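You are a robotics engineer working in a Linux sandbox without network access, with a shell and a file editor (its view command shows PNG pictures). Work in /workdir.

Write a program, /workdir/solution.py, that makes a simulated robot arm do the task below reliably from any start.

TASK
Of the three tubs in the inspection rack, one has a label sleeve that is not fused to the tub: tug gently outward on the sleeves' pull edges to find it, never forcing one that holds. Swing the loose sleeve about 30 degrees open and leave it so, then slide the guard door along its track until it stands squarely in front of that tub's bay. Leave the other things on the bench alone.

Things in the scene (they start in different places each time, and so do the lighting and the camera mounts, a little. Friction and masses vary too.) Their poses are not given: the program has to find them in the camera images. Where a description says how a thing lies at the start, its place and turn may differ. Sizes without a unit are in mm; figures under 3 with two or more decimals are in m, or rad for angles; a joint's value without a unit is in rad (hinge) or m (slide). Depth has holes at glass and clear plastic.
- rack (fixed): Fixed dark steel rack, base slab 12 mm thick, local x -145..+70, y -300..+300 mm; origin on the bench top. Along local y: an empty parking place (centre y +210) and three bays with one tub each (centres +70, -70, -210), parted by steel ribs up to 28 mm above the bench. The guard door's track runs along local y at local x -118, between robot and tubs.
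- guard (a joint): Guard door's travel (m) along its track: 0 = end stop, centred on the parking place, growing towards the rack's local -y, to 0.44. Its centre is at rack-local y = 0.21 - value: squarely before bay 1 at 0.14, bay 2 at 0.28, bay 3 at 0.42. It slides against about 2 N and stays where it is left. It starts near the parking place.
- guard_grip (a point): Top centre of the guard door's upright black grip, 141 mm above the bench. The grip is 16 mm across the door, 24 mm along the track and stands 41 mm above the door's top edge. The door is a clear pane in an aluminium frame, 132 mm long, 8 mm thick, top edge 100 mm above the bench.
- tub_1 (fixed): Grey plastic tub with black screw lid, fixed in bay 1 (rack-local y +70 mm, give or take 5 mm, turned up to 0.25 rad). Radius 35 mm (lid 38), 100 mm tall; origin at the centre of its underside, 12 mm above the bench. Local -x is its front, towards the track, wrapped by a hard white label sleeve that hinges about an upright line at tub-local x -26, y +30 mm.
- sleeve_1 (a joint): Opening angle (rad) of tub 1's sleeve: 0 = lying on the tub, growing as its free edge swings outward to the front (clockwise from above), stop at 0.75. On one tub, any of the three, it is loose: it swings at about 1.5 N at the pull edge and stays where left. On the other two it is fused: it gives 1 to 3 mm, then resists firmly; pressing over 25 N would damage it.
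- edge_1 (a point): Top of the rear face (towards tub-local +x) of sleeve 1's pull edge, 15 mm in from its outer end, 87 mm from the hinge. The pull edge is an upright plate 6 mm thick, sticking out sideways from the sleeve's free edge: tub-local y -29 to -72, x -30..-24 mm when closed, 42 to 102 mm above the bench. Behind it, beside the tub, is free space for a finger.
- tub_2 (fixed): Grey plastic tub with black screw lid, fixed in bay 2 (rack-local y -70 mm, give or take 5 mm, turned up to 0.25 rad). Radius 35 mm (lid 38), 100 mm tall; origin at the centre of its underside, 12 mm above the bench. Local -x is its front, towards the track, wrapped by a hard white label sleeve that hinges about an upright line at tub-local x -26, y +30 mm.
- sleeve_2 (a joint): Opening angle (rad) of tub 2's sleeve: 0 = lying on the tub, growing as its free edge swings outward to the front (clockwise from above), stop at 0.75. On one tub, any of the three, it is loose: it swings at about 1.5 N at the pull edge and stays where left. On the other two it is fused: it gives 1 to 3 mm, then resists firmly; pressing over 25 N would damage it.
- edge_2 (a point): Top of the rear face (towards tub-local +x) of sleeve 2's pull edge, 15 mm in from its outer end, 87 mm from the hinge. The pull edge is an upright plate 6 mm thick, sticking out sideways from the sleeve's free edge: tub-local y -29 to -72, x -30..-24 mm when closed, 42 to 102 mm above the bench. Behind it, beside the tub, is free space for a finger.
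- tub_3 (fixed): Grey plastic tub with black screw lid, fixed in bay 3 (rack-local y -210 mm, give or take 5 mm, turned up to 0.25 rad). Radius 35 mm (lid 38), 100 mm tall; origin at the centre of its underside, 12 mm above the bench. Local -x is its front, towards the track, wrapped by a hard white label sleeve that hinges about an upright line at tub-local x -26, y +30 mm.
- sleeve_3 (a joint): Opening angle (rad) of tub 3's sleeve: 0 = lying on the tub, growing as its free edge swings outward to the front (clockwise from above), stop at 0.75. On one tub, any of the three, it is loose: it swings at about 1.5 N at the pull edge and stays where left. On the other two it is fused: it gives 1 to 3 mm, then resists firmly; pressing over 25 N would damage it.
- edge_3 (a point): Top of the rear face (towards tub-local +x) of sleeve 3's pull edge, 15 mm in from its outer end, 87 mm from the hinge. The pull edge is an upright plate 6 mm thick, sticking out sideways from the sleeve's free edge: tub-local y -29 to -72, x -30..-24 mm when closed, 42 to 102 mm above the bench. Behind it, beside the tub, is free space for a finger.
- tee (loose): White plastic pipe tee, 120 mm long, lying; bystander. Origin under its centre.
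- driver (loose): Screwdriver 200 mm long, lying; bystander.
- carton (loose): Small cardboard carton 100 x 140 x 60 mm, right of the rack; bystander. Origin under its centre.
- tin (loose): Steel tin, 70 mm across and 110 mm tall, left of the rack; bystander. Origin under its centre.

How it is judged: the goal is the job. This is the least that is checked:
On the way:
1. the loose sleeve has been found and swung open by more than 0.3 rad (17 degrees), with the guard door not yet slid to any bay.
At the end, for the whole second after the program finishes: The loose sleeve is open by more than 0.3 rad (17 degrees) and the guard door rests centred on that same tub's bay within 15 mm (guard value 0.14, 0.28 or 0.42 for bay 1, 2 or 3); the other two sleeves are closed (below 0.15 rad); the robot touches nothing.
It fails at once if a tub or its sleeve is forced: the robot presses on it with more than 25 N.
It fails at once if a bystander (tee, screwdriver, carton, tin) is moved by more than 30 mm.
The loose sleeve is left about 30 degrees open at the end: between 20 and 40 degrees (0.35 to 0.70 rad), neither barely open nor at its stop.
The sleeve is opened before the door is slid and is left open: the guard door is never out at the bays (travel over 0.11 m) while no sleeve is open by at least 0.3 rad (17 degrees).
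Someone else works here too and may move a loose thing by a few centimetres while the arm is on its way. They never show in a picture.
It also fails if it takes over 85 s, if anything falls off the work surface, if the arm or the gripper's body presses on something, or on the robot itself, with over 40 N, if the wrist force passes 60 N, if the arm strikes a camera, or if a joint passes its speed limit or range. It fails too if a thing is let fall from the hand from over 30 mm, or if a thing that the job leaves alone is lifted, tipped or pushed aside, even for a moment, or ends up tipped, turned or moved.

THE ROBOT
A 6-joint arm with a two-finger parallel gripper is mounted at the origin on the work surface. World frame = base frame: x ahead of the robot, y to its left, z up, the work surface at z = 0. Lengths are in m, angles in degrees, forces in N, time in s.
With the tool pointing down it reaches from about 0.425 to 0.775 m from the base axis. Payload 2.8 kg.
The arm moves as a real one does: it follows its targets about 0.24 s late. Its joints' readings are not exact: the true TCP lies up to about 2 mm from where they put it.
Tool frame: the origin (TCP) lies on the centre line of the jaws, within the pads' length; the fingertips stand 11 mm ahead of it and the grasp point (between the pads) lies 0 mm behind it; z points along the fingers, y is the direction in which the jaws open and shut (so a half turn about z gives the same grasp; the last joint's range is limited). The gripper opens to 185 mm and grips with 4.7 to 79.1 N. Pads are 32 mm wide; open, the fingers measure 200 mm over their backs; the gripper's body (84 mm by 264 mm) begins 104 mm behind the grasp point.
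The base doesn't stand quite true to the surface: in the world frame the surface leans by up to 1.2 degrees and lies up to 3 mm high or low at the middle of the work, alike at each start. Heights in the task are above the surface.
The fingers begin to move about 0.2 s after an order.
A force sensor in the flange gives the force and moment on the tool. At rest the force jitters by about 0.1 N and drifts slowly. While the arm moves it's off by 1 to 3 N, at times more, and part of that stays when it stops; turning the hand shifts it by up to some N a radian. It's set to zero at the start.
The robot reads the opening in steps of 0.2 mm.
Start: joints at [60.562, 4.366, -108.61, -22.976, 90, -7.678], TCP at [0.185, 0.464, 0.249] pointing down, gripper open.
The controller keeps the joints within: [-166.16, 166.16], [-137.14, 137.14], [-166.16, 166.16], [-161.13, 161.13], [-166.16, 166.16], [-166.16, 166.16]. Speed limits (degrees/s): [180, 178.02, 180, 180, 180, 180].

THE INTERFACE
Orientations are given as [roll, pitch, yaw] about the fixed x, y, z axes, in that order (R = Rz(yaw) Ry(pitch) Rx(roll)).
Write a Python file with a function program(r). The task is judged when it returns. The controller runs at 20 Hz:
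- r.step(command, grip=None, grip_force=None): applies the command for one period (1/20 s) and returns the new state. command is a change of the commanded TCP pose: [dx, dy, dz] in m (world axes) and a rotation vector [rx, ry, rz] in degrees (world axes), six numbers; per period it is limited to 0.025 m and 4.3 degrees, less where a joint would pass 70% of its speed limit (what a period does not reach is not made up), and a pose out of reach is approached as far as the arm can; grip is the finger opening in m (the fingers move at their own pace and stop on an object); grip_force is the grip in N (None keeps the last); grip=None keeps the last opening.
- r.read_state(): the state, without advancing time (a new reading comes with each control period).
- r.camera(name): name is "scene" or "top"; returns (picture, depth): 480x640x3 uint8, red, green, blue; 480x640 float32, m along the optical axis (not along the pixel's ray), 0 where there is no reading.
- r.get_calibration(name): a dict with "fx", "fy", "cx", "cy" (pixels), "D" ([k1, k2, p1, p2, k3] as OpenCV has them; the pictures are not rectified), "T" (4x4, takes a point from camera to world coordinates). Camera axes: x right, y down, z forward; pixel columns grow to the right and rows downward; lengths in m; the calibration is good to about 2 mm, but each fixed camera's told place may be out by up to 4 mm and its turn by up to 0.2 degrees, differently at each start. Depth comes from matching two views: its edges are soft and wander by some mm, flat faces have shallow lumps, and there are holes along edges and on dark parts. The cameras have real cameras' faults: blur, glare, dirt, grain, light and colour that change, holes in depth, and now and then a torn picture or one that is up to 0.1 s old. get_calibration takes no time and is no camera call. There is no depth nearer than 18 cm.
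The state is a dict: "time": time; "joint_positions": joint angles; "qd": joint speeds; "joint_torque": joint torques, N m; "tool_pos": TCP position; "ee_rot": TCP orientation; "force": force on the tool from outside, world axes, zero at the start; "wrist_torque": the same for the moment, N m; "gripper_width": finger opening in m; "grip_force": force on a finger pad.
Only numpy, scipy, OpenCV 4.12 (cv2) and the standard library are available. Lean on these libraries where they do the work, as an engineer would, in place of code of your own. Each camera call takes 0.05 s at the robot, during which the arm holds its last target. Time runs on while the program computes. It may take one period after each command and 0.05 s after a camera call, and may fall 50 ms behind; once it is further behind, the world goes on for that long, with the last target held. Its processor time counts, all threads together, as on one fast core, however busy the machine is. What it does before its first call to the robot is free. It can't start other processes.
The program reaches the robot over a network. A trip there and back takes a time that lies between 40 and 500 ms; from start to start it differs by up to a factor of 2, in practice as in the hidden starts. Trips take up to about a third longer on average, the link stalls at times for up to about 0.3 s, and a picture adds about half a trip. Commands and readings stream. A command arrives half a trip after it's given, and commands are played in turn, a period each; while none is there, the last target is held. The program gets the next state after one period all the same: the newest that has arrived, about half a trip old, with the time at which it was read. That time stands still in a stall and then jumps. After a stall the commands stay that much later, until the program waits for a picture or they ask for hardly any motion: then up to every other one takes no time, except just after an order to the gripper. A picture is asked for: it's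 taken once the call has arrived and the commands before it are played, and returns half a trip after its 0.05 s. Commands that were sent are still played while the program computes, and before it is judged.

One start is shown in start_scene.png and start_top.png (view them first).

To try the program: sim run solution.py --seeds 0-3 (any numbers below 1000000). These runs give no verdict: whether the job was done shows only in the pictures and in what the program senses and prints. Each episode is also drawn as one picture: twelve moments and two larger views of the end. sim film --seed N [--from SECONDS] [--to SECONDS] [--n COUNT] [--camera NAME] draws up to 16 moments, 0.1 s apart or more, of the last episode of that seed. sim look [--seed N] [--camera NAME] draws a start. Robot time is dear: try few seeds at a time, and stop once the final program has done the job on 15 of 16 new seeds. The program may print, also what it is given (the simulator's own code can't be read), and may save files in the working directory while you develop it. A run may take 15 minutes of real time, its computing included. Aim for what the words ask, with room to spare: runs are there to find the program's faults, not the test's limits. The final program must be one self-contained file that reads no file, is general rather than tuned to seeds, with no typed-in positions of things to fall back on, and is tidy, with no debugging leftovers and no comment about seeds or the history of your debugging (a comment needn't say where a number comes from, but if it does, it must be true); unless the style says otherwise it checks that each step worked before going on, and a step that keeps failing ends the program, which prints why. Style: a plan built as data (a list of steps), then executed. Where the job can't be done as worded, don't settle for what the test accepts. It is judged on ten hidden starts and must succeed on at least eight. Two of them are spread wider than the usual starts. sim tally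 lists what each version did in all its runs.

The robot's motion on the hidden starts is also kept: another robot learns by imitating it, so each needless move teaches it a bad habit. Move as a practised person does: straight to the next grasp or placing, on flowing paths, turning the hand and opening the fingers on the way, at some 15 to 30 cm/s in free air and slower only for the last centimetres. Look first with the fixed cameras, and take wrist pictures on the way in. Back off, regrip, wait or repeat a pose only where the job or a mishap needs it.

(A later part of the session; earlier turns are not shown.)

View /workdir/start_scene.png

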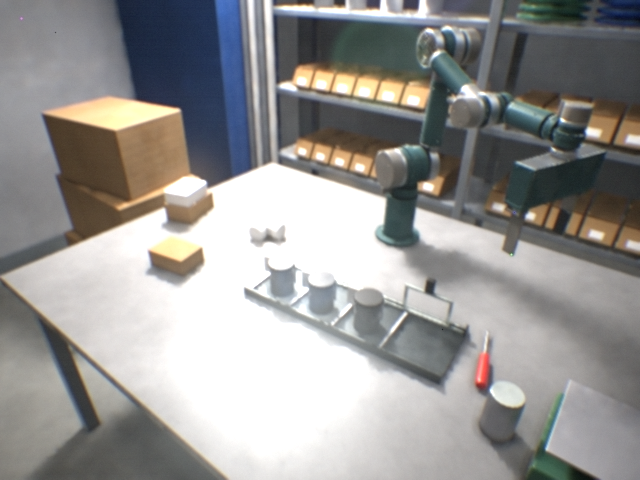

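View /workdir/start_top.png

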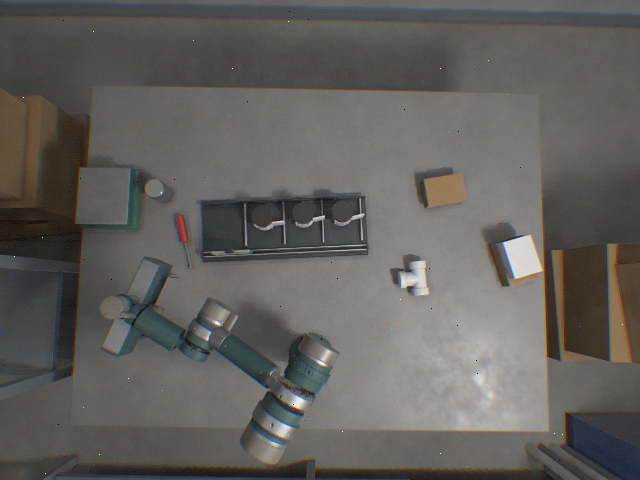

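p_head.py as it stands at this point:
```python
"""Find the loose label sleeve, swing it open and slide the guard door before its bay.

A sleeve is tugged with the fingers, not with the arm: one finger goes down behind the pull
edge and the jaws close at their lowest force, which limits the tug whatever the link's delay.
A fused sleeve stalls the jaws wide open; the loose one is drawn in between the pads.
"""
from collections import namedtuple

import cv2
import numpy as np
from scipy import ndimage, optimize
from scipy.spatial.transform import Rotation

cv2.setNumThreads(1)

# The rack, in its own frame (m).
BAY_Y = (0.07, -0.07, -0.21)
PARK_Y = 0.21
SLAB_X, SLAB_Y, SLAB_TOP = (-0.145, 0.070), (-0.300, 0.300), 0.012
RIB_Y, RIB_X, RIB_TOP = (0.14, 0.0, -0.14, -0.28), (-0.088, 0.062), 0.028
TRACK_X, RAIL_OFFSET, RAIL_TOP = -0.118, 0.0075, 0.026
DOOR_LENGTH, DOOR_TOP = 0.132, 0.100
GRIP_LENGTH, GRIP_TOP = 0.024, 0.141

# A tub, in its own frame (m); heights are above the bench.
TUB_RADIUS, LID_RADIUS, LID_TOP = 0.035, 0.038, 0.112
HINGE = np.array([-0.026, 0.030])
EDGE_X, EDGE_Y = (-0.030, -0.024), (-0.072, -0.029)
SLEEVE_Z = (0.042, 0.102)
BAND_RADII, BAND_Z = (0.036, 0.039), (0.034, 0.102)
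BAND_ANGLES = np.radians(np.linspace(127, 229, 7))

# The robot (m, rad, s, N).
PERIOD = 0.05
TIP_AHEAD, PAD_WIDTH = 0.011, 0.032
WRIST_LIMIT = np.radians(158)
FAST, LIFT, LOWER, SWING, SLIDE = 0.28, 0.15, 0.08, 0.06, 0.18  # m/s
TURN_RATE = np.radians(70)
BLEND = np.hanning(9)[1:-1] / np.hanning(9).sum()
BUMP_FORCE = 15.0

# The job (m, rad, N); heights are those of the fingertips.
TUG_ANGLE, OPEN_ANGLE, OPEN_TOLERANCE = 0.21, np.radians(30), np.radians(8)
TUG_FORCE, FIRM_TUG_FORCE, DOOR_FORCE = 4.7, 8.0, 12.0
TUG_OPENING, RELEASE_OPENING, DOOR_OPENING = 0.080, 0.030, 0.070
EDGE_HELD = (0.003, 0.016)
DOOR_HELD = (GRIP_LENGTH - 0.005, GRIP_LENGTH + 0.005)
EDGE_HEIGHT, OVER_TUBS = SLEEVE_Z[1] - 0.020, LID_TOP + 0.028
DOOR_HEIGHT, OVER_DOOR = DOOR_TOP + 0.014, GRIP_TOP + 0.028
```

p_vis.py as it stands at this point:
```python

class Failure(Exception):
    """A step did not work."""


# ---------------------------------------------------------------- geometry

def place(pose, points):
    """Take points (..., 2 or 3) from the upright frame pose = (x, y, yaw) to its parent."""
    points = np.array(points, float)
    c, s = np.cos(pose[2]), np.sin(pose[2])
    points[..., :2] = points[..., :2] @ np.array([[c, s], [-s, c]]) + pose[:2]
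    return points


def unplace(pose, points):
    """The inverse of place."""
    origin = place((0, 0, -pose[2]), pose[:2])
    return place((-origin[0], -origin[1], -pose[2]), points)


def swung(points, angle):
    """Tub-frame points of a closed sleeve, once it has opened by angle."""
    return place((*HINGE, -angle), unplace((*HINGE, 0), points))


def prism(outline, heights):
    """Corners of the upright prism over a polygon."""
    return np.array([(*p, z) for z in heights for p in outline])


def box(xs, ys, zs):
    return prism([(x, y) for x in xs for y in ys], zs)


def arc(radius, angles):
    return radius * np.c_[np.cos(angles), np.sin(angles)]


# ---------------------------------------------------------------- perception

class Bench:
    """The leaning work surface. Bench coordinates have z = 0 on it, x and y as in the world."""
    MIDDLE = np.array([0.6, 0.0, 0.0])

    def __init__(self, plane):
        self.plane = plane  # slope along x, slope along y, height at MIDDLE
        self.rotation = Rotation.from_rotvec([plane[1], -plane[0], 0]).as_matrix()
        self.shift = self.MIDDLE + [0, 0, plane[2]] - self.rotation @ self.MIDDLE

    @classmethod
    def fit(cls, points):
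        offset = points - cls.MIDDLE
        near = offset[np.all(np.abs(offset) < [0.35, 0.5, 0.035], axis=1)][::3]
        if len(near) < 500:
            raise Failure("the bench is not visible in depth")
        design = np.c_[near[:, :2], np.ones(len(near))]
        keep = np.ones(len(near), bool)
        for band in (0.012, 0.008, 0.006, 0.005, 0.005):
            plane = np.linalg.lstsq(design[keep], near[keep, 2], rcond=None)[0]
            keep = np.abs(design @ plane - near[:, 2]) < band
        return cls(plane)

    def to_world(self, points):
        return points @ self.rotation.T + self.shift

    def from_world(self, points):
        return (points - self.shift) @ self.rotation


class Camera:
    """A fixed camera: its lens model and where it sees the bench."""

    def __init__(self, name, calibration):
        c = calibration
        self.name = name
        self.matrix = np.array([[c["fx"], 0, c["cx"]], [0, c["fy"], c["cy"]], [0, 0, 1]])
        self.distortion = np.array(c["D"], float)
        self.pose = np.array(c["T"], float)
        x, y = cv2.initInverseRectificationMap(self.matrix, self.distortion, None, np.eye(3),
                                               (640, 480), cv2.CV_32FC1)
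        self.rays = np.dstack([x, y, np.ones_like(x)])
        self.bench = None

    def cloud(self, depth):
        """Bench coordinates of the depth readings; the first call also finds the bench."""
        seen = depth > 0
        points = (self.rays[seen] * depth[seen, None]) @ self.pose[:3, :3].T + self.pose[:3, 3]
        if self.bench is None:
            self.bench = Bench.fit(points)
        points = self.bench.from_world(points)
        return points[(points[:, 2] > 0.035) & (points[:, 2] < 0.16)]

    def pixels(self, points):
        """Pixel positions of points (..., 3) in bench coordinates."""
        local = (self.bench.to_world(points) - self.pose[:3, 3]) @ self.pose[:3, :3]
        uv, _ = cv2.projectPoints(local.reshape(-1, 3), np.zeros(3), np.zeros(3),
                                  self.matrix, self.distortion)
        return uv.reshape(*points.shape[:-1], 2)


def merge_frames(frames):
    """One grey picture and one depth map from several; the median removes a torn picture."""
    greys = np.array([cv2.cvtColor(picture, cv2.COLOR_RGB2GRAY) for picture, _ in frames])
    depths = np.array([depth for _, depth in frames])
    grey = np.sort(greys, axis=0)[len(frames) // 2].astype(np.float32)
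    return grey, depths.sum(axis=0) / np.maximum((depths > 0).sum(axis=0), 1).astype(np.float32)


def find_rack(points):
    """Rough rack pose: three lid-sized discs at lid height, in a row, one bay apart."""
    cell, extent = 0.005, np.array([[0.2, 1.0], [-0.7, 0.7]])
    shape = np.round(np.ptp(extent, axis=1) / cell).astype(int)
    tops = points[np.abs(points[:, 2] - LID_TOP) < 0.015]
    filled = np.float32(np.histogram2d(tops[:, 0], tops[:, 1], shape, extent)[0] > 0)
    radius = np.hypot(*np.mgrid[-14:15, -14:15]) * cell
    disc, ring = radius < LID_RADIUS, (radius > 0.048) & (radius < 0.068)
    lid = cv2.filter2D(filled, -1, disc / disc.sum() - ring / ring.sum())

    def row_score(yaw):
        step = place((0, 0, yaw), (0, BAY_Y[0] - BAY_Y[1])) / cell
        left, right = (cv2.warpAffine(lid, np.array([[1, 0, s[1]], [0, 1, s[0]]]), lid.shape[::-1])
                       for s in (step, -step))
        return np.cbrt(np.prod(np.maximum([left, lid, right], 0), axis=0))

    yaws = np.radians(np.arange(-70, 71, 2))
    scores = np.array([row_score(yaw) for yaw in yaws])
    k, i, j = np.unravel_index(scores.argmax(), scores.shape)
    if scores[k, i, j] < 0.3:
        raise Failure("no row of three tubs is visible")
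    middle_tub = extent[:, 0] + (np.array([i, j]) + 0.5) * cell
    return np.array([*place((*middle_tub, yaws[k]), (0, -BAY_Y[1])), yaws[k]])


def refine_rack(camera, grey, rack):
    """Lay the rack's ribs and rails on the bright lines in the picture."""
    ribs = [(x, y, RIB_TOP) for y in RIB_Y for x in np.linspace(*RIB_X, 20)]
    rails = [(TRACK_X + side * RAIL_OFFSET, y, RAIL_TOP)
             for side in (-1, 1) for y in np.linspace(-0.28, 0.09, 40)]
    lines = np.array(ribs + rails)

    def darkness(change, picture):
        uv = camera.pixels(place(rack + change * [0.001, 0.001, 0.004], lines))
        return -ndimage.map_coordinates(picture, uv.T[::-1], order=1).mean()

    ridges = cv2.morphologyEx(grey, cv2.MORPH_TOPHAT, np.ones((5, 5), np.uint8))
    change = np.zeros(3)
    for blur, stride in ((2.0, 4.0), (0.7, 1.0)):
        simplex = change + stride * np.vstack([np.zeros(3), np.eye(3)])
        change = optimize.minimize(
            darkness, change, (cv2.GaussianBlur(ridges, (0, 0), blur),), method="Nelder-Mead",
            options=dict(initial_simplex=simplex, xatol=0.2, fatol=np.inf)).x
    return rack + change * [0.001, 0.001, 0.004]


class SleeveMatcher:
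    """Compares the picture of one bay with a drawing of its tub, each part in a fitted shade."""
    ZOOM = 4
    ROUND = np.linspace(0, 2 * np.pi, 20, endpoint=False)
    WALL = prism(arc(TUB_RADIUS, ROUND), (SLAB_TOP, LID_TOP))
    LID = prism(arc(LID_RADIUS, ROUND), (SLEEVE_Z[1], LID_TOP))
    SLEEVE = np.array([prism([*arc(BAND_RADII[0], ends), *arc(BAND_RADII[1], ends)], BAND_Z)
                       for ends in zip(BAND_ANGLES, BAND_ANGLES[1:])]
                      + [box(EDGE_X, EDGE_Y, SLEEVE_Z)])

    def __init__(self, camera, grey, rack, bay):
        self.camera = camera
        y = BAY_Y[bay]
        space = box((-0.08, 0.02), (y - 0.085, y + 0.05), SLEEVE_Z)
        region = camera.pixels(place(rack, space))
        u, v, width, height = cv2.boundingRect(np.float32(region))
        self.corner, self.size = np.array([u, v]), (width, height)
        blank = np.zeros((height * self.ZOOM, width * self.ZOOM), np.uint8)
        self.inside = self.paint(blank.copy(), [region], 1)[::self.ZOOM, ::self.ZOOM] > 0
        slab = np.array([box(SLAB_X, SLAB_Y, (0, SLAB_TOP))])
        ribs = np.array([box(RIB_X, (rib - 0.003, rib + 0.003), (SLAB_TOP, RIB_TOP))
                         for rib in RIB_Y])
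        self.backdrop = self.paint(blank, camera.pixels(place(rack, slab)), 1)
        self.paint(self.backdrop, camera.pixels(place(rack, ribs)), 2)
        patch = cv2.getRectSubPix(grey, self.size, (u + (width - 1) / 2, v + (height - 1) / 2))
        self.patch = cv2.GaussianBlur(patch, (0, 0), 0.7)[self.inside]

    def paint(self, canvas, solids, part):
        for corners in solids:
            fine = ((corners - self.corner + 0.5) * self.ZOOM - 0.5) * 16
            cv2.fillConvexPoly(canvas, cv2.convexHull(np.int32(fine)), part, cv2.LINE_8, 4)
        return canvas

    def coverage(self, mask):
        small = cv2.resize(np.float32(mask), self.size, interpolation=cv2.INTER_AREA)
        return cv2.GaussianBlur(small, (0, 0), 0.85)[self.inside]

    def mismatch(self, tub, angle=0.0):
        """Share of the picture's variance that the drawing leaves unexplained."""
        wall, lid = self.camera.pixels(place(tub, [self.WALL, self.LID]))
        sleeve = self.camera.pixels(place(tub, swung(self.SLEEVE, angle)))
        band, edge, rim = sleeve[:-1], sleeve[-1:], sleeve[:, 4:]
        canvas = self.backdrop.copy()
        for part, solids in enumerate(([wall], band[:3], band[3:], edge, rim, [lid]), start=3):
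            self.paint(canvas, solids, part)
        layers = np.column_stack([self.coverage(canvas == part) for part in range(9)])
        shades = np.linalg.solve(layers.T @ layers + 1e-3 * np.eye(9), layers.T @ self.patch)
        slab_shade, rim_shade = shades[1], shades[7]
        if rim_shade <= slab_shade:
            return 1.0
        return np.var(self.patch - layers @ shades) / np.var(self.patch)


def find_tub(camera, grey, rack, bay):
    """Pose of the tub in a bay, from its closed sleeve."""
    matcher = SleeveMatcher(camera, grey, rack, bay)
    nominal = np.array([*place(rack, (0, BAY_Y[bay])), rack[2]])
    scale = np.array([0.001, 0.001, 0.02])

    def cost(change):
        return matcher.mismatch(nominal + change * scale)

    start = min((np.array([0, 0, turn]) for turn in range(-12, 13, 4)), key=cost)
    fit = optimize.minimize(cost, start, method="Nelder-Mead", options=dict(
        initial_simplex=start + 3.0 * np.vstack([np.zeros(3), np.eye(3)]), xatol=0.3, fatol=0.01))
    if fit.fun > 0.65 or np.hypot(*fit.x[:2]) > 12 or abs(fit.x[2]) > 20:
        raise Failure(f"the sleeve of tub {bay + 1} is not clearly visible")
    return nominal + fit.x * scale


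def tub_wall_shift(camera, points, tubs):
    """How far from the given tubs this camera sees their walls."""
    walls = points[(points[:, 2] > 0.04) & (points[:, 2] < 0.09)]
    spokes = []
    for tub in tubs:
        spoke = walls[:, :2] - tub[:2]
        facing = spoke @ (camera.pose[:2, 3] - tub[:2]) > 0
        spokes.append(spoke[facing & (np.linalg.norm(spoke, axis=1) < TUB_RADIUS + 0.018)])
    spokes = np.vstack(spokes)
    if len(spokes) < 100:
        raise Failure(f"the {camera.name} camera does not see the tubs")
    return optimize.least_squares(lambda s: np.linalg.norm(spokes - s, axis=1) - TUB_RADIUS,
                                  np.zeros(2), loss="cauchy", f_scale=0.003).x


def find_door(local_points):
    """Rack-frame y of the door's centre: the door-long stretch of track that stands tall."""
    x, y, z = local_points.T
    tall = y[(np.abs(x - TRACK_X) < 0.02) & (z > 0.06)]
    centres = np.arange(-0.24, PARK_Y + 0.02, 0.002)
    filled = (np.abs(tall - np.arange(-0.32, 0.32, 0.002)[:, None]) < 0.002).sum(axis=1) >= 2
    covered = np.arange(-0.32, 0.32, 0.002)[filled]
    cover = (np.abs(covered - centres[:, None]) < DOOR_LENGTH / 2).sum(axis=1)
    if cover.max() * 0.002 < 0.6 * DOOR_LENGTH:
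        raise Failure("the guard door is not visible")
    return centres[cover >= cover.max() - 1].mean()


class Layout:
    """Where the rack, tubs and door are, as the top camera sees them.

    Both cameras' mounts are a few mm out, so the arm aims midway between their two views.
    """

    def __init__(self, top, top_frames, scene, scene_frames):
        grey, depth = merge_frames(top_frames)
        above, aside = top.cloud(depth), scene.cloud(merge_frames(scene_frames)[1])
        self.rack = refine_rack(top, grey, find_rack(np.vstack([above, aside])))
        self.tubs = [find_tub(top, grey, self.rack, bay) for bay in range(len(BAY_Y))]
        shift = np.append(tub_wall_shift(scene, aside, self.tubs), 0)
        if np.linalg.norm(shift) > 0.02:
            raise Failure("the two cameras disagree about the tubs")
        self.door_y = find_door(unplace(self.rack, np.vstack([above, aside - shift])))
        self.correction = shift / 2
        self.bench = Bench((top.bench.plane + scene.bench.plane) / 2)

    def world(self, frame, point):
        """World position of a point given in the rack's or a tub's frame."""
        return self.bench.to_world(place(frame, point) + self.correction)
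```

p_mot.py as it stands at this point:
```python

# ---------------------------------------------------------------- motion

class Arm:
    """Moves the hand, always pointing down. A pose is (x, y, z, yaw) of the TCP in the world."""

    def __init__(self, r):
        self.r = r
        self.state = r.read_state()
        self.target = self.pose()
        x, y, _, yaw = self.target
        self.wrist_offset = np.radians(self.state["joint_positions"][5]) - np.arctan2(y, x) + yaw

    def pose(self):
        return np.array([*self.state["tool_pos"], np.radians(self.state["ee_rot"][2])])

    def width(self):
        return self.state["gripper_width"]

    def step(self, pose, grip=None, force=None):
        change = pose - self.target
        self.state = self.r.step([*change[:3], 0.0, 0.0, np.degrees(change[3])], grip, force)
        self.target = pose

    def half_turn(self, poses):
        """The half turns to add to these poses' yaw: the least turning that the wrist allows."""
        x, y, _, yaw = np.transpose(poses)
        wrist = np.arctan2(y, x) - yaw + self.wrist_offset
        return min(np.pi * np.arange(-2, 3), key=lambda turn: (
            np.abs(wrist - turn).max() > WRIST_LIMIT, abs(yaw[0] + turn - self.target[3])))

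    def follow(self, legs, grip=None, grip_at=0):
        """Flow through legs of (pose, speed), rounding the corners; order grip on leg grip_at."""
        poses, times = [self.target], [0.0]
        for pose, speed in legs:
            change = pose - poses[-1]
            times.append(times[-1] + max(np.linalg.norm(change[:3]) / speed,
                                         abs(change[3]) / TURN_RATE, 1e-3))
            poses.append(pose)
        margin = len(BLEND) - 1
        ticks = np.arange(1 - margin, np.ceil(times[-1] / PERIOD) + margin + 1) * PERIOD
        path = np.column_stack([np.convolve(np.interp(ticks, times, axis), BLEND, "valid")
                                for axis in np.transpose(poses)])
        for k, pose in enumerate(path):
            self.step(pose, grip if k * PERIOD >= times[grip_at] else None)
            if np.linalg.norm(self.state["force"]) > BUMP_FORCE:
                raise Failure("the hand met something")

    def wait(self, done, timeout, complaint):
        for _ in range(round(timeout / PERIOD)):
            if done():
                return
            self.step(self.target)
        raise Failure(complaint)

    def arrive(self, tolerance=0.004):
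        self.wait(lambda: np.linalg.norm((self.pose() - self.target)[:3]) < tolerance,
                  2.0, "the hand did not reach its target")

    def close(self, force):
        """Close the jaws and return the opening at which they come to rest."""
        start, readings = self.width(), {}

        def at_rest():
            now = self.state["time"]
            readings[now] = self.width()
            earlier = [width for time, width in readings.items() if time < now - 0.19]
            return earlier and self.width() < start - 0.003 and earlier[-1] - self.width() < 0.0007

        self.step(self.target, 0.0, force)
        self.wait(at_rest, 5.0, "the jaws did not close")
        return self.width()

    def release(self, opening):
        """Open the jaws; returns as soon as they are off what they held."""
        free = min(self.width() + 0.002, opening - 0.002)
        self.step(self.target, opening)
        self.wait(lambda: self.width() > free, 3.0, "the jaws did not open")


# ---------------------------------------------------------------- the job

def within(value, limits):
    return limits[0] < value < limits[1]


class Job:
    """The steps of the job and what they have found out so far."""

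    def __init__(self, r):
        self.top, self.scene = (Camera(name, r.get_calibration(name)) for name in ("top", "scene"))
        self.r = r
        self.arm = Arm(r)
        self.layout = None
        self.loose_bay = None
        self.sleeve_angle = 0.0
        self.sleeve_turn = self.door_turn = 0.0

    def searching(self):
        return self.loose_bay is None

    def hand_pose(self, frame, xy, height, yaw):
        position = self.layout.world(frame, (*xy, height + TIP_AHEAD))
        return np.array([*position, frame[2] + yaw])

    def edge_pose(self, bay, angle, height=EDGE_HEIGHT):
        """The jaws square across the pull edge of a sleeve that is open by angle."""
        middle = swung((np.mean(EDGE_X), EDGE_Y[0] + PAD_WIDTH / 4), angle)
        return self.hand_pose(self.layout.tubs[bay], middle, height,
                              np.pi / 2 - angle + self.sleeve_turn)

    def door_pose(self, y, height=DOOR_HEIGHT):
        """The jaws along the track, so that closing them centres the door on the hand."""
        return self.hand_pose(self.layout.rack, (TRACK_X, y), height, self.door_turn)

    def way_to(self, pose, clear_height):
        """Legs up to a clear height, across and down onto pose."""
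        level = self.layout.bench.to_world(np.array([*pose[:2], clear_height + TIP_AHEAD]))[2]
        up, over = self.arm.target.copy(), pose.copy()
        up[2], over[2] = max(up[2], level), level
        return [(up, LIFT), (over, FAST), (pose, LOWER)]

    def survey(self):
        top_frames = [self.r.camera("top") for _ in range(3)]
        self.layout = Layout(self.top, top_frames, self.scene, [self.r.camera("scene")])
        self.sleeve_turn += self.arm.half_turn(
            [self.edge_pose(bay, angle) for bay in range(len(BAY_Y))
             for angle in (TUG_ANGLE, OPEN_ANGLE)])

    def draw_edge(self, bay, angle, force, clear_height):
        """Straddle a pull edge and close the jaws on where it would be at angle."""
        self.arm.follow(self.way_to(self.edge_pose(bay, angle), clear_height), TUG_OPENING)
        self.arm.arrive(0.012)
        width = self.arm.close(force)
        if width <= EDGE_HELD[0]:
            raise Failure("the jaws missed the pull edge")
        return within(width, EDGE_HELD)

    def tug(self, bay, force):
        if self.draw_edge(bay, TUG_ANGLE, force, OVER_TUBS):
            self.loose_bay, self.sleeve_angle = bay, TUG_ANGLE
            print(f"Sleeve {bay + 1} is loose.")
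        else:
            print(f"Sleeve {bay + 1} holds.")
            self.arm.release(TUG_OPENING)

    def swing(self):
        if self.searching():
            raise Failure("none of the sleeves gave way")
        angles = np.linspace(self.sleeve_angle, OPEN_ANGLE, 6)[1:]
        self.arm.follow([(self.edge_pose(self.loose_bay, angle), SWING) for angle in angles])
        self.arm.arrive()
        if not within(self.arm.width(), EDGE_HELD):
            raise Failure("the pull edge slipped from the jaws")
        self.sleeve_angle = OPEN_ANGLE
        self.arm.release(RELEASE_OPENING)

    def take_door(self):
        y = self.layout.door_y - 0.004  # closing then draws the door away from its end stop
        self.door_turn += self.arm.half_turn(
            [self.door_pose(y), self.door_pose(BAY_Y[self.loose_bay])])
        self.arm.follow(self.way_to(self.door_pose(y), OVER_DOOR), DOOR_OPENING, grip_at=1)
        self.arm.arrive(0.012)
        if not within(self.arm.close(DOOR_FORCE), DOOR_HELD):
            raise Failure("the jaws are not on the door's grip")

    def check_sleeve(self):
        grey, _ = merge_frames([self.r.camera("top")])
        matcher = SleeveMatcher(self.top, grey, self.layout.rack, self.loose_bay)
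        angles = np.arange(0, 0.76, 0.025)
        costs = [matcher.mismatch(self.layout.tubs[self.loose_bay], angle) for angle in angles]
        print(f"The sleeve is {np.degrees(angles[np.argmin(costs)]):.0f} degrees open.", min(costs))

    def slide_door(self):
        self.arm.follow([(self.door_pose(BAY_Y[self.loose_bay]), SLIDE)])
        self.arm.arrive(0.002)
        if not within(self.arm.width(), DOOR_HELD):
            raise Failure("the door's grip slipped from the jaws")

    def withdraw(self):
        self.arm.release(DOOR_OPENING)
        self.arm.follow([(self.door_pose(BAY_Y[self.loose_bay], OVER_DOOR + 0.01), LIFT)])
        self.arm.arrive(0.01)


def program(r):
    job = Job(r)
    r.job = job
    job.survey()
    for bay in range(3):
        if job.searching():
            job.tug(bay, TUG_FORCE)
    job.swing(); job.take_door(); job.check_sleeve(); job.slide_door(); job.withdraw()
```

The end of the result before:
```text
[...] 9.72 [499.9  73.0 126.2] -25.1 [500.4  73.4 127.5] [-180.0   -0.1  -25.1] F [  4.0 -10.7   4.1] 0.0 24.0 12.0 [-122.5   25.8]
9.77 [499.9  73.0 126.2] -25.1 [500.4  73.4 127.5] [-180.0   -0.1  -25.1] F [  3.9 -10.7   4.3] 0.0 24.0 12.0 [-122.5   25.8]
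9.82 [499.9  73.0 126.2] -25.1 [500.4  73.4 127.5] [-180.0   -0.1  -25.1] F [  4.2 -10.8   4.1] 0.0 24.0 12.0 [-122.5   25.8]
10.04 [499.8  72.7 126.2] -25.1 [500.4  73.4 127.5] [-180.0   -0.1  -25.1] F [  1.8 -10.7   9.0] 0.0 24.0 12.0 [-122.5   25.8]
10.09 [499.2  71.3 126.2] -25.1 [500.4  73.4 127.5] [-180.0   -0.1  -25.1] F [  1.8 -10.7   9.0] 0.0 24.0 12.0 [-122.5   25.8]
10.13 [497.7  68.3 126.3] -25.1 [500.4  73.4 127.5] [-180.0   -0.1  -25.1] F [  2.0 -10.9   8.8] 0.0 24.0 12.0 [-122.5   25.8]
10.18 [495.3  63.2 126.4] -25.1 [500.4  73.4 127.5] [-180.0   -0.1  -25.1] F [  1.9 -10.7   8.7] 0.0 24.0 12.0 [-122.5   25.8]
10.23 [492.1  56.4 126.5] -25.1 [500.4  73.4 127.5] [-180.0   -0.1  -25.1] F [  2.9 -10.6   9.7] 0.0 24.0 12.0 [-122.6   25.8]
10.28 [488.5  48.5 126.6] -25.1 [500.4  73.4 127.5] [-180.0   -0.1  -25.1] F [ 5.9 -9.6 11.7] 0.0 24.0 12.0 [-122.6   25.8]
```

```bash
cd /workdir; python3 - <<'E'
import pickle,cv2,numpy as np
d=pickle.load(open('data/r2315248.pkl','rb'))
a=d['pics'][-1][2][0];b=d['end']['top'][0][0];c=d['end']['scene'][0][0]
cv2.imwrite('o.png',cv2.resize(np.hstack([a[150:330,230:430],b[150:330,230:430],c[200:380,160:360]])[...,::-1],None,fx=3,fy=3,interpolation=cv2.INTER_CUBIC))
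E
```

View /workdir/o.png

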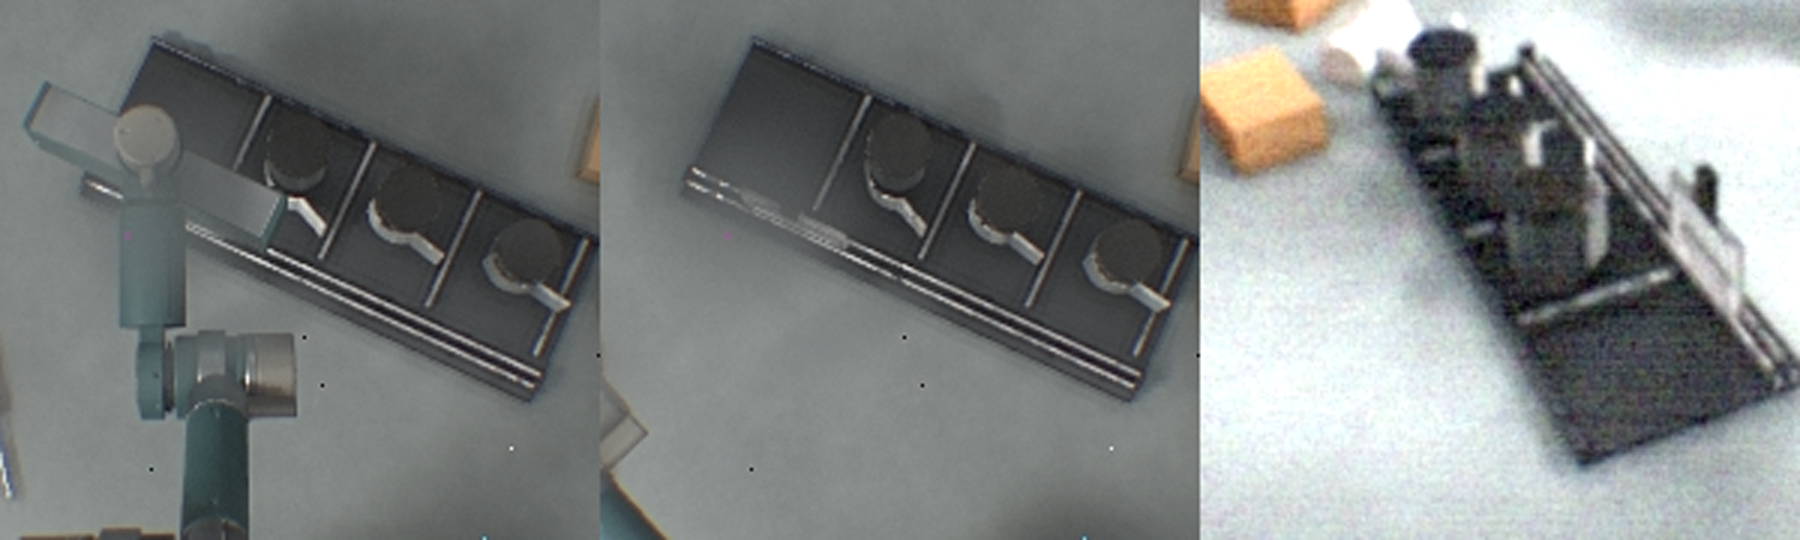

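```bash
cd /workdir; python3 - <<'E'
h=open('p_head.py').read()
h=h[:h.index('# The robot')]+'''# The robot (m, rad, s, N).
PERIOD = 0.05
TIP_AHEAD, PAD_WIDTH, FINGER_THICKNESS = 0.011, 0.032, 0.0075
WRIST_LIMIT = np.radians(158)
FAST, LIFT, LOWER, SWING, SLIDE = 0.28, 0.18, 0.09, 0.07, 0.18  # speeds
TURN_RATE = np.radians(70)
BLEND = np.hanning(9)[1:-1] / np.hanning(9).sum()  # smoothing window for paths
BUMP_FORCE, JAM_FORCE, PAD_TOUCH = 12.0, 30.0, 0.15

# The job (m, rad, N); heights are those of the fingertips above the bench.
TUG_ANGLE, OPEN_ANGLE, OPEN_TOLERANCE = 0.17, np.radians(30), np.radians(8)
TUG_FORCE, FIRM_TUG_FORCE, DOOR_FORCE = 4.7, 7.0, 7.0
TUG_OPENING, HOOK_OPENING, RELEASE_OPENING, DOOR_OPENING = 0.080, 0.014, 0.034, 0.070
EDGE_HEIGHT, OVER_TUBS = SLEEVE_Z[1] - 0.020, LID_TOP + 0.028
DOOR_HEIGHT, OVER_DOOR = DOOR_TOP + 0.014, GRIP_TOP + 0.028
ATTEMPTS = 3

'''
h=h.replace('A fused sleeve stalls the jaws wide open; the loose one is drawn in between the pads.','A fused sleeve stalls the jaws wide open; the loose one comes along with the finger.')
h=h.replace('from collections import namedtuple','from collections import deque, namedtuple\nfrom functools import partial')
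open('p_head.py','w').write(h)

s=open('p_vis.py').read()
s=s.replace('''    def __init__(self, camera, grey, rack, bay):
        self.camera = camera
''','''    def __init__(self, camera, grey, rack, bay, hidden=None):
        self.camera = camera
''')
s=s.replace('''        patch = cv2.getRectSubPix(grey, self.size, (u + (width - 1) / 2, v + (height - 1) / 2))
        self.patch = cv2.GaussianBlur(patch, (0, 0), 0.7)[self.inside]
''','''        centre = (u + (width - 1) / 2, v + (height - 1) / 2)
        area = self.inside.sum()
        if hidden is not None:
            self.inside &= cv2.getRectSubPix(hidden, self.size, centre) == 0
        self.visible_share = self.inside.sum() / area
        patch = cv2.getRectSubPix(grey, self.size, centre)
        self.patch = cv2.GaussianBlur(patch, (0, 0), 0.7)[self.inside]
''')
s=s.replace('''    def pixels(self, points):''','''    def arm_mask(self, depth):
        """Pixels that show, or border on, something higher than anything in the rack."""
        height = (self.rays @ self.pose[2, :3]) * depth + self.pose[2, 3]
        return cv2.dilate(np.uint8((depth > 0) & (height > 0.18)), np.ones((7, 7), np.uint8))

    def pixels(self, points):''')
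s=s.replace('''def tub_wall_shift''','''def find_sleeve_angle(camera, frame, rack, tub, bay):
    """How far a sleeve is open, or None if the picture does not tell."""
    grey, depth = merge_frames([frame])
    matcher = SleeveMatcher(camera, grey, rack, bay, camera.arm_mask(depth))
    if matcher.visible_share < 0.6:
        return None
    angles = np.arange(0, 0.76, 0.03)
    costs = np.array([matcher.mismatch(tub, angle) for angle in angles])
    best = angles[costs.argmin()]
    distinct = costs.min() < min(0.5, 0.75 * costs[np.abs(angles - best) > 0.14].min())
    return best if distinct else None


def tub_wall_shift''')
a=s.index('def find_door');b=s.index('class Layout')
s=s[:a]+'''def find_door(rack, points):
    """Rack-frame y of the door's centre: the door-long stretch of track that stands tall."""
    cell = 0.002
    x, y, z = unplace(rack, points).T
    tall = y[(np.abs(x - TRACK_X) < 0.02) & (z > 0.06)]
    track = np.arange(*SLAB_Y, cell)
    covered = track[(np.abs(tall - track[:, None]) < cell).sum(axis=1) >= 2]
    cover = (np.abs(covered - track[:, None]) < DOOR_LENGTH / 2).sum(axis=1)
    if cover.max() * cell < 0.6 * DOOR_LENGTH:
        raise Failure("the guard door is not visible")
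    return min(track[cover >= cover.max() - 1].mean(), PARK_Y)


'''+s[b:]
s=s.replace('find_door(unplace(self.rack, np.vstack([above, aside - shift])))','find_door(self.rack, np.vstack([above, aside - shift]))')
s=s.replace('self.correction = shift / 2','self.scene_shift = shift').replace('+ self.correction)','+ self.scene_shift / 2)')
open('p_vis.py','w').write(s)
E
cat > p_mot.py <<'E'

# ---------------------------------------------------------------- motion

class Arm:
    """Moves the hand, always pointing down. A pose is (x, y, z, yaw) of the TCP in the world."""

    def __init__(self, r):
        self.r = r
        self.state = r.read_state()
        self.target = np.array([*self.state["tool_pos"], np.radians(self.state["ee_rot"][2])])
        x, y, _, yaw = self.target
        self.wrist_offset = np.radians(self.state["joint_positions"][5]) - np.arctan2(y, x) + yaw
        self.forces = deque([self.state["force"]], maxlen=10)
        self.pad_touched = False

    def width(self):
        return self.state["gripper_width"]

    def step(self, pose, grip=None, force=None):
        change = pose - self.target
        self.state = self.r.step([*change[:3], 0.0, 0.0, np.degrees(change[3])], grip, force)
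        self.target = pose
        self.forces.append(self.state["force"])
        self.pad_touched |= self.state["grip_force"] > PAD_TOUCH

    def half_turn(self, poses):
        """The half turns to add to these poses' yaw: the least turning that the wrist allows."""
        x, y, _, yaw = np.transpose(poses)
        wrist = np.arctan2(y, x) - yaw + self.wrist_offset
        return min(np.pi * np.arange(-2, 3), key=lambda turn: (
            np.abs(wrist - turn).max() > WRIST_LIMIT, abs(yaw[0] + turn - self.target[3])))

    def follow(self, legs, grip=None, grip_from=0, limit=BUMP_FORCE):
        """Flow through legs of (pose, speed), ordering grip from leg grip_from on.

        The force sensor's zero wanders as the hand turns, so only a quick change stops the move.
        """
        poses, times = [self.target], [0.0]
        for pose, speed in legs:
            change = pose - poses[-1]
            times.append(times[-1] + max(np.linalg.norm(change[:3]) / speed,
                                         abs(change[3]) / TURN_RATE, 1e-3))
            poses.append(pose)
        margin = len(BLEND) - 1
        ticks = np.arange(1 - margin, np.ceil(times[-1] / PERIOD) + margin + 1) * PERIOD
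        path = np.column_stack([np.convolve(np.interp(ticks, times, axis), BLEND, "valid")
                                for axis in np.transpose(poses)])
        self.forces.extend([self.state["force"]] * self.forces.maxlen)
        for k, pose in enumerate(path):
            due = grip is not None and k * PERIOD >= times[grip_from]
            self.step(pose, grip if due else None)
            if due:
                grip = None
            if np.linalg.norm(self.forces[-1] - self.forces[0]) > limit:
                self.yield_to_contact()
                raise Failure("the hand met something")

    def yield_to_contact(self):
        """Take the target back to where the hand has got."""
        here = np.array([*self.state["tool_pos"], self.target[3]])
        steps = int(np.linalg.norm(here - self.target) / 0.015) + 1
        for pose in np.linspace(self.target, here, steps + 1)[1:]:
            self.step(pose)

    def wait(self, done, timeout, complaint):
        for _ in range(round(timeout / PERIOD)):
            if done():
                return
            self.step(self.target)
        raise Failure(complaint)

    def arrive(self, tolerance):
        self.wait(lambda: np.linalg.norm(self.state["tool_pos"] - self.target[:3]) < tolerance,
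                  2.5, "the hand did not reach its target")

    def wait_for_jaws(self, opening, force):
        """Wait until the closing jaws are at opening or stall; returns where they are."""
        readings = {}

        def ended():
            now = self.state["time"]
            readings[now] = self.width()
            earlier = [width for time, width in readings.items() if time < now - 0.14]
            still = earlier and earlier[-1] - self.width() < 0.0007
            stalled = still and self.state["grip_force"] > 0.5 * force
            return stalled or self.width() < opening + 0.004

        self.wait(ended, 3.0, "the jaws did not close")
        return self.width()

    def release(self, opening):
        """Open the jaws; returns as soon as they are on their way."""
        free = min(self.width() + 0.001, opening - 0.002)
        self.step(self.target, opening)
        self.wait(lambda: self.width() > free, 3.0, "the jaws did not open")


# ---------------------------------------------------------------- the job

def finger_reach(tubs, bay):
    """Tub-frame y on the pull edge at which the rear finger is farthest from all lids."""
    def clearance(y):
        middle = EDGE_X[1] + (TUG_OPENING - HOOK_OPENING + FINGER_THICKNESS) / 2
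        finger = (*place(tubs[bay], swung((middle, y), TUG_ANGLE)), tubs[bay][2] - TUG_ANGLE)
        gaps = np.abs(unplace(finger, np.array(tubs)[:, :2])) - [FINGER_THICKNESS / 2, PAD_WIDTH / 2]
        return np.linalg.norm(np.maximum(gaps, 0), axis=1).min()

    return max(EDGE_Y[0] + np.arange(0.007, 0.017, 0.001), key=clearance)


class Job:
    """The steps of the job and what they have found out so far."""

    def __init__(self, r, top, scene):
        self.r, self.top, self.scene = r, top, scene
        self.arm = Arm(r)
        self.layout = self.reaches = self.loose_bay = None
        self.sleeve_angle = 0.0
        self.sleeve_turn = self.door_turn = 0.0

    # Poses and paths.

    def hand_pose(self, frame, xy, height, yaw):
        position = self.layout.world(frame, (*xy, height + TIP_AHEAD))
        return np.array([*position, frame[2] + yaw])

    def edge_pose(self, bay, angle):
        """At HOOK_OPENING the rear pad lies flat behind the pull edge of a sleeve open by angle."""
        middle = swung((EDGE_X[1] - HOOK_OPENING / 2, self.reaches[bay]), angle)
        return self.hand_pose(self.layout.tubs[bay], middle, EDGE_HEIGHT,
                              np.pi / 2 - angle + self.sleeve_turn)

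    def door_pose(self, y):
        """The jaws close along the track, which centres the door on the hand."""
        return self.hand_pose(self.layout.rack, (TRACK_X, y), DOOR_HEIGHT, self.door_turn)

    def above(self, pose, height):
        level = self.layout.bench.to_world(np.array([*pose[:2], height + TIP_AHEAD]))[2]
        return np.array([*pose[:2], max(pose[2], level), pose[3]])

    def way_to(self, pose, height):
        """Legs up out of the rack, across to height over pose, and down onto it."""
        return [(self.above(self.arm.target, OVER_TUBS), LIFT),
                (self.above(pose, height), FAST), (pose, LOWER)]

    # Steps.

    def survey(self):
        top_frames = [self.r.camera("top") for _ in range(3)]
        self.layout = Layout(self.top, top_frames, self.scene, [self.r.camera("scene")])
        bays = range(len(BAY_Y))
        self.reaches = [finger_reach(self.layout.tubs, bay) for bay in bays]
        self.sleeve_turn += self.arm.half_turn(
            [self.edge_pose(bay, angle) for bay in bays for angle in (TUG_ANGLE, OPEN_ANGLE)])

    def searching(self):
        return self.loose_bay is None

    def hook(self, bay, angle, force):
        """Straddle a pull edge and close the jaws; True if the sleeve came along to angle."""
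        arm = self.arm
        arm.follow(self.way_to(self.edge_pose(bay, angle), OVER_TUBS), TUG_OPENING)
        arm.arrive(0.015)
        arm.pad_touched = False
        arm.step(arm.target, HOOK_OPENING, force)
        return arm.wait_for_jaws(HOOK_OPENING, force) < HOOK_OPENING + 0.006

    def tug(self, bay, force):
        if not self.hook(bay, TUG_ANGLE, force):
            print(f"Sleeve {bay + 1} holds.")
            self.arm.release(TUG_OPENING)
        elif self.arm.pad_touched:
            print(f"Sleeve {bay + 1} is loose.")
            self.loose_bay, self.sleeve_angle = bay, TUG_ANGLE
        else:
            raise Failure("the finger missed the pull edge")

    def confirm_found(self):
        if self.searching():
            raise Failure("none of the sleeves gave way")

    def swing(self):
        arm = self.arm
        angles = np.linspace(self.sleeve_angle, OPEN_ANGLE, 6)[1:]
        arm.follow([(self.edge_pose(self.loose_bay, angle), SWING) for angle in angles])
        arm.pad_touched = False
        arm.arrive(0.004)
        if not arm.pad_touched:
            raise Failure("the finger lost the pull edge")
        arm.release(RELEASE_OPENING)

    def reach_door(self):
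        y = self.layout.door_y - 0.004  # closing then draws the door away from its end stop
        self.door_turn += self.arm.half_turn(
            [self.door_pose(y), self.door_pose(BAY_Y[self.loose_bay])])
        self.arm.follow(self.way_to(self.door_pose(y), OVER_DOOR), DOOR_OPENING, grip_from=1)
        self.arm.arrive(0.015)
        self.arm.step(self.arm.target, 0.0, DOOR_FORCE)

    def look_at_sleeve(self):
        bay = self.loose_bay
        return find_sleeve_angle(self.top, self.r.camera("top"), self.layout.rack,
                                 self.layout.tubs[bay], bay)

    def check_sleeve(self):
        angle = self.look_at_sleeve()
        if angle is None:
            print("The sleeve is out of sight, but the finger felt it to the end of the swing.")
            return
        print(f"The sleeve is {np.degrees(angle):.0f} degrees open.")
        self.sleeve_angle = max(angle, TUG_ANGLE)
        if abs(angle - OPEN_ANGLE) > OPEN_TOLERANCE:
            raise Failure("the sleeve did not stay where it was swung")

    def check_grip(self):
        if abs(self.arm.wait_for_jaws(0.0, DOOR_FORCE) - GRIP_LENGTH) > 0.006:
            raise Failure("the jaws are not on the door's grip")

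    def slide_door(self):
        self.arm.follow([(self.door_pose(BAY_Y[self.loose_bay]), SLIDE)], limit=JAM_FORCE)
        self.arm.arrive(0.004)
        if abs(self.arm.width() - GRIP_LENGTH) > 0.006:
            raise Failure("the door's grip slipped from the jaws")

    def withdraw(self):
        """Let go and lift the fingers clear of everything in the rack."""
        self.arm.release(min(self.arm.width() + 0.03, TUG_OPENING))
        self.arm.follow([(self.above(self.arm.target, OVER_DOOR + 0.01), LIFT)], limit=JAM_FORCE)
        self.arm.arrive(0.015)

    # Recoveries.

    def hook_again(self):
        if not self.hook(self.loose_bay, self.sleeve_angle, FIRM_TUG_FORCE):
            raise Failure("the loose sleeve is stuck")

    def find_door_again(self):
        points = self.scene.cloud(self.r.camera("scene")[1]) - self.layout.scene_shift
        self.layout.door_y = find_door(self.layout.rack, points)


# ---------------------------------------------------------------- the plan

# After a failed action the recovery actions run, then the action again.
Step = namedtuple("Step", "name action recovery needed", defaults=((), lambda: True))


def build_plan(job):
    tugs = [(bay, TUG_FORCE) for bay in (0, 1, 2)] + [(bay, FIRM_TUG_FORCE) for bay in (2, 1, 0)]
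    regrip = (job.withdraw, job.find_door_again, job.reach_door)
    return [
        Step("look at the rack", job.survey),
        *(Step(f"tug sleeve {bay + 1} at {force} N", partial(job.tug, bay, force),
               (job.withdraw,), job.searching) for bay, force in tugs),
        Step("confirm that a sleeve is loose", job.confirm_found),
        Step("swing the sleeve open", job.swing, (job.withdraw, job.hook_again)),
        Step("reach for the door", job.reach_door, (job.withdraw, job.find_door_again)),
        Step("check the sleeve", job.check_sleeve,
             (job.withdraw, job.hook_again, job.swing, job.reach_door)),
        Step("check the grip on the door", job.check_grip, regrip),
        Step("slide the door to the bay", job.slide_door, (*regrip, job.check_grip)),
        Step("let go of the door", job.withdraw),
    ]


def execute(step):
    """Run one step, recovering and retrying if need be; returns whether it worked."""
    for attempt in range(ATTEMPTS):
        try:
            for action in (*step.recovery, step.action) if attempt else (step.action,):
                action()
            return True
        except Failure as failure:
            print(f"Could not {step.name}: {failure}.")
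    return False


def program(r):
    top, scene = (Camera(name, r.get_calibration(name)) for name in ("top", "scene"))
    job = Job(r, top, scene)
    for step in build_plan(job):
        if step.needed() and not execute(step):
            print(f"Stopped after {ATTEMPTS} attempts to {step.name}.")
            if job.layout is not None:
                execute(Step("withdraw", job.withdraw))
            return
    print(f"Done: sleeve {job.loose_bay + 1} is open and the door stands before its bay.")
E
cat > ev.py <<'E'
import pickle,glob,sys,os
exec(open('p_head.py').read()+open('p_vis.py').read())
np.set_printoptions(suppress=True,precision=1,linewidth=200)
fs=sorted(glob.glob('data/r*.pkl'),key=os.path.getmtime)[-int(sys.argv[1]):];tiles=[]
for f in fs:
    d=pickle.load(open(f,'rb'));top,sc=Camera('top',d['cal']['top']),Camera('scene',d['cal']['scene'])
    P=[p[2] for p in d['pics']];L=Layout(top,P[:3],sc,P[3:4]);g0,_=merge_frames(P[:3])
    mm=[SleeveMatcher(top,g0,L.rack,b).mismatch(L.tubs[b]) for b in range(3)]
    g,dep=merge_frames(d['end']['top']);A=np.arange(0,.76,.01);ang=[]
    for b in range(3):
        m=SleeveMatcher(top,g,L.rack,b);ang.append(np.degrees(A[np.argmin([m.mismatch(L.tubs[b],a) for a in A])]))
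    b=int(np.argmax(ang))
    dy=[find_door(L.rack,c)-BAY_Y[b] for c in (top.cloud(dep),sc.cloud(d['end']['scene'][0][1])-L.scene_shift)]
    # per-contact force and stall widths
    S=[l[2] for l in d['log']];F=np.array([s['force'] for s in S]);G=[l[1] for l in d['log']];W=np.array([s['gripper_width'] for s in S]);pk=[]
    for i in range(1,len(G)):
        if G[i]!=G[i-1] and G[i] is not None and G[i]<.015:
            j=next((k for k in range(i,len(G)) if G[k]!=G[i]),len(G)-1)
            pk.append(f"w{W[i:j+3].min()*1e3:.0f}/F{np.linalg.norm(F[i:j+5]-F[i+2],axis=1).max():.0f}")
    J=np.array([s['joint_positions'] for s in S]);R=np.array([np.hypot(*s['tool_pos'][:2]) for s in S])
    print(f[6:-4],'rack',L.rack[:2].round(2).tolist(),round(np.degrees(L.rack[2])),'shift',L.scene_shift[:2]*1e3,'mm',round(max(mm),2),'| ang',np.array(ang),'door err',np.array(dy)*1e3,'|',*pk,'j3',round(J[:,2].min()),'j6',round(abs(J[:,5]).max()),'r',R.min().round(2),R.max().round(2),'T',round(S[-1]['time'],1))
    Z=3.2;u,v=top.pixels(place(L.rack,np.array([[-.04,0,0.05]])))[0]
    M=cv2.getRotationMatrix2D((float(u),float(v)),-np.degrees(L.rack[2]),Z);M[:,2]+=[300-u,130-v]
    I=cv2.warpAffine(np.ascontiguousarray(d['end']['top'][0][0][...,::-1]),M,(600,260),flags=cv2.INTER_CUBIC)
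    for s in(-1,1):
        q=M@[*top.pixels(place(L.rack,np.array([[TRACK_X,BAY_Y[b]+s*.066,.1]])))[0],1];cv2.line(I,(int(q[0]),int(q[1])-16),(int(q[0]),int(q[1])-7),(0,0,255),1)
    cv2.putText(I,f[6:-4],(5,15),0,.5,(0,255,255));tiles.append(I)
while len(tiles)%3:tiles.append(tiles[0]*0)
cv2.imwrite('o.png',np.vstack([np.hstack(tiles[i:i+3]) for i in range(0,len(tiles),3)]))
E
cat > mk.sh <<'E'
cat p_head.py p_vis.py p_mot.py > solution.py; cat solution.py wrap.py > dev.py
E
sh mk.sh; sim run dev.py --seeds 1-2; python3 ev.py 2
```

```text
seed 1: ran (19.78 s, 0.33 s of it while the program computed)
  peaks (forces smoothed over 0.04 s; joint_speed as a share of its limit): {'wrist_N': 13.98, 'joint_speed': 0.48}
  printed:
    Sleeve 1 is loose.
    The sleeve is 33 degrees open.
    Could not slide the door to the bay: the hand did not reach its target.
    Done: sleeve 1 is open and the door stands before its bay.
    end time 16.2917
    key 2165971
seed 2: ran (30.08 s, 0.34 s of it while the program computed)
  peaks (forces smoothed over 0.04 s; joint_speed as a share of its limit): {'wrist_N': 13.15, 'joint_speed': 0.37}
  printed:
    Sleeve 1 holds.
    Sleeve 2 holds.
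    Sleeve 3 is loose.
    The sleeve is 31 degrees open.
    Could not slide the door to the bay: the hand did not reach its target.
    Done: sleeve 3 is open and the door stands before its bay.
    end time 25.525
    key 2262868
seed 1 drawn, picture: /workdir/pics/film_9_1.png
seed 2 drawn, picture: /workdir/pics/film_9_2.png
2 run
2165971 rack [0.63, 0.12] 0 shift [ 5.9 -9.9] mm 0.07 | ang [33.8  0.   0. ] door err [8. 2.] | w14/F4 w24/F14 w24/F7 j3 -119 j6 74 r 0.48 0.6 T 16.3
2262868 rack [0.68, 0.06] -5 shift [-9.  -0.1] mm 0.19 | ang [ 1.1  0.6 30.4] door err [-3. -4.] | w41/F13 w41/F10 w14/F3 w24/F15 w24/F14 j3 -118 j6 106 r 0.47 0.64 T 25.5
```

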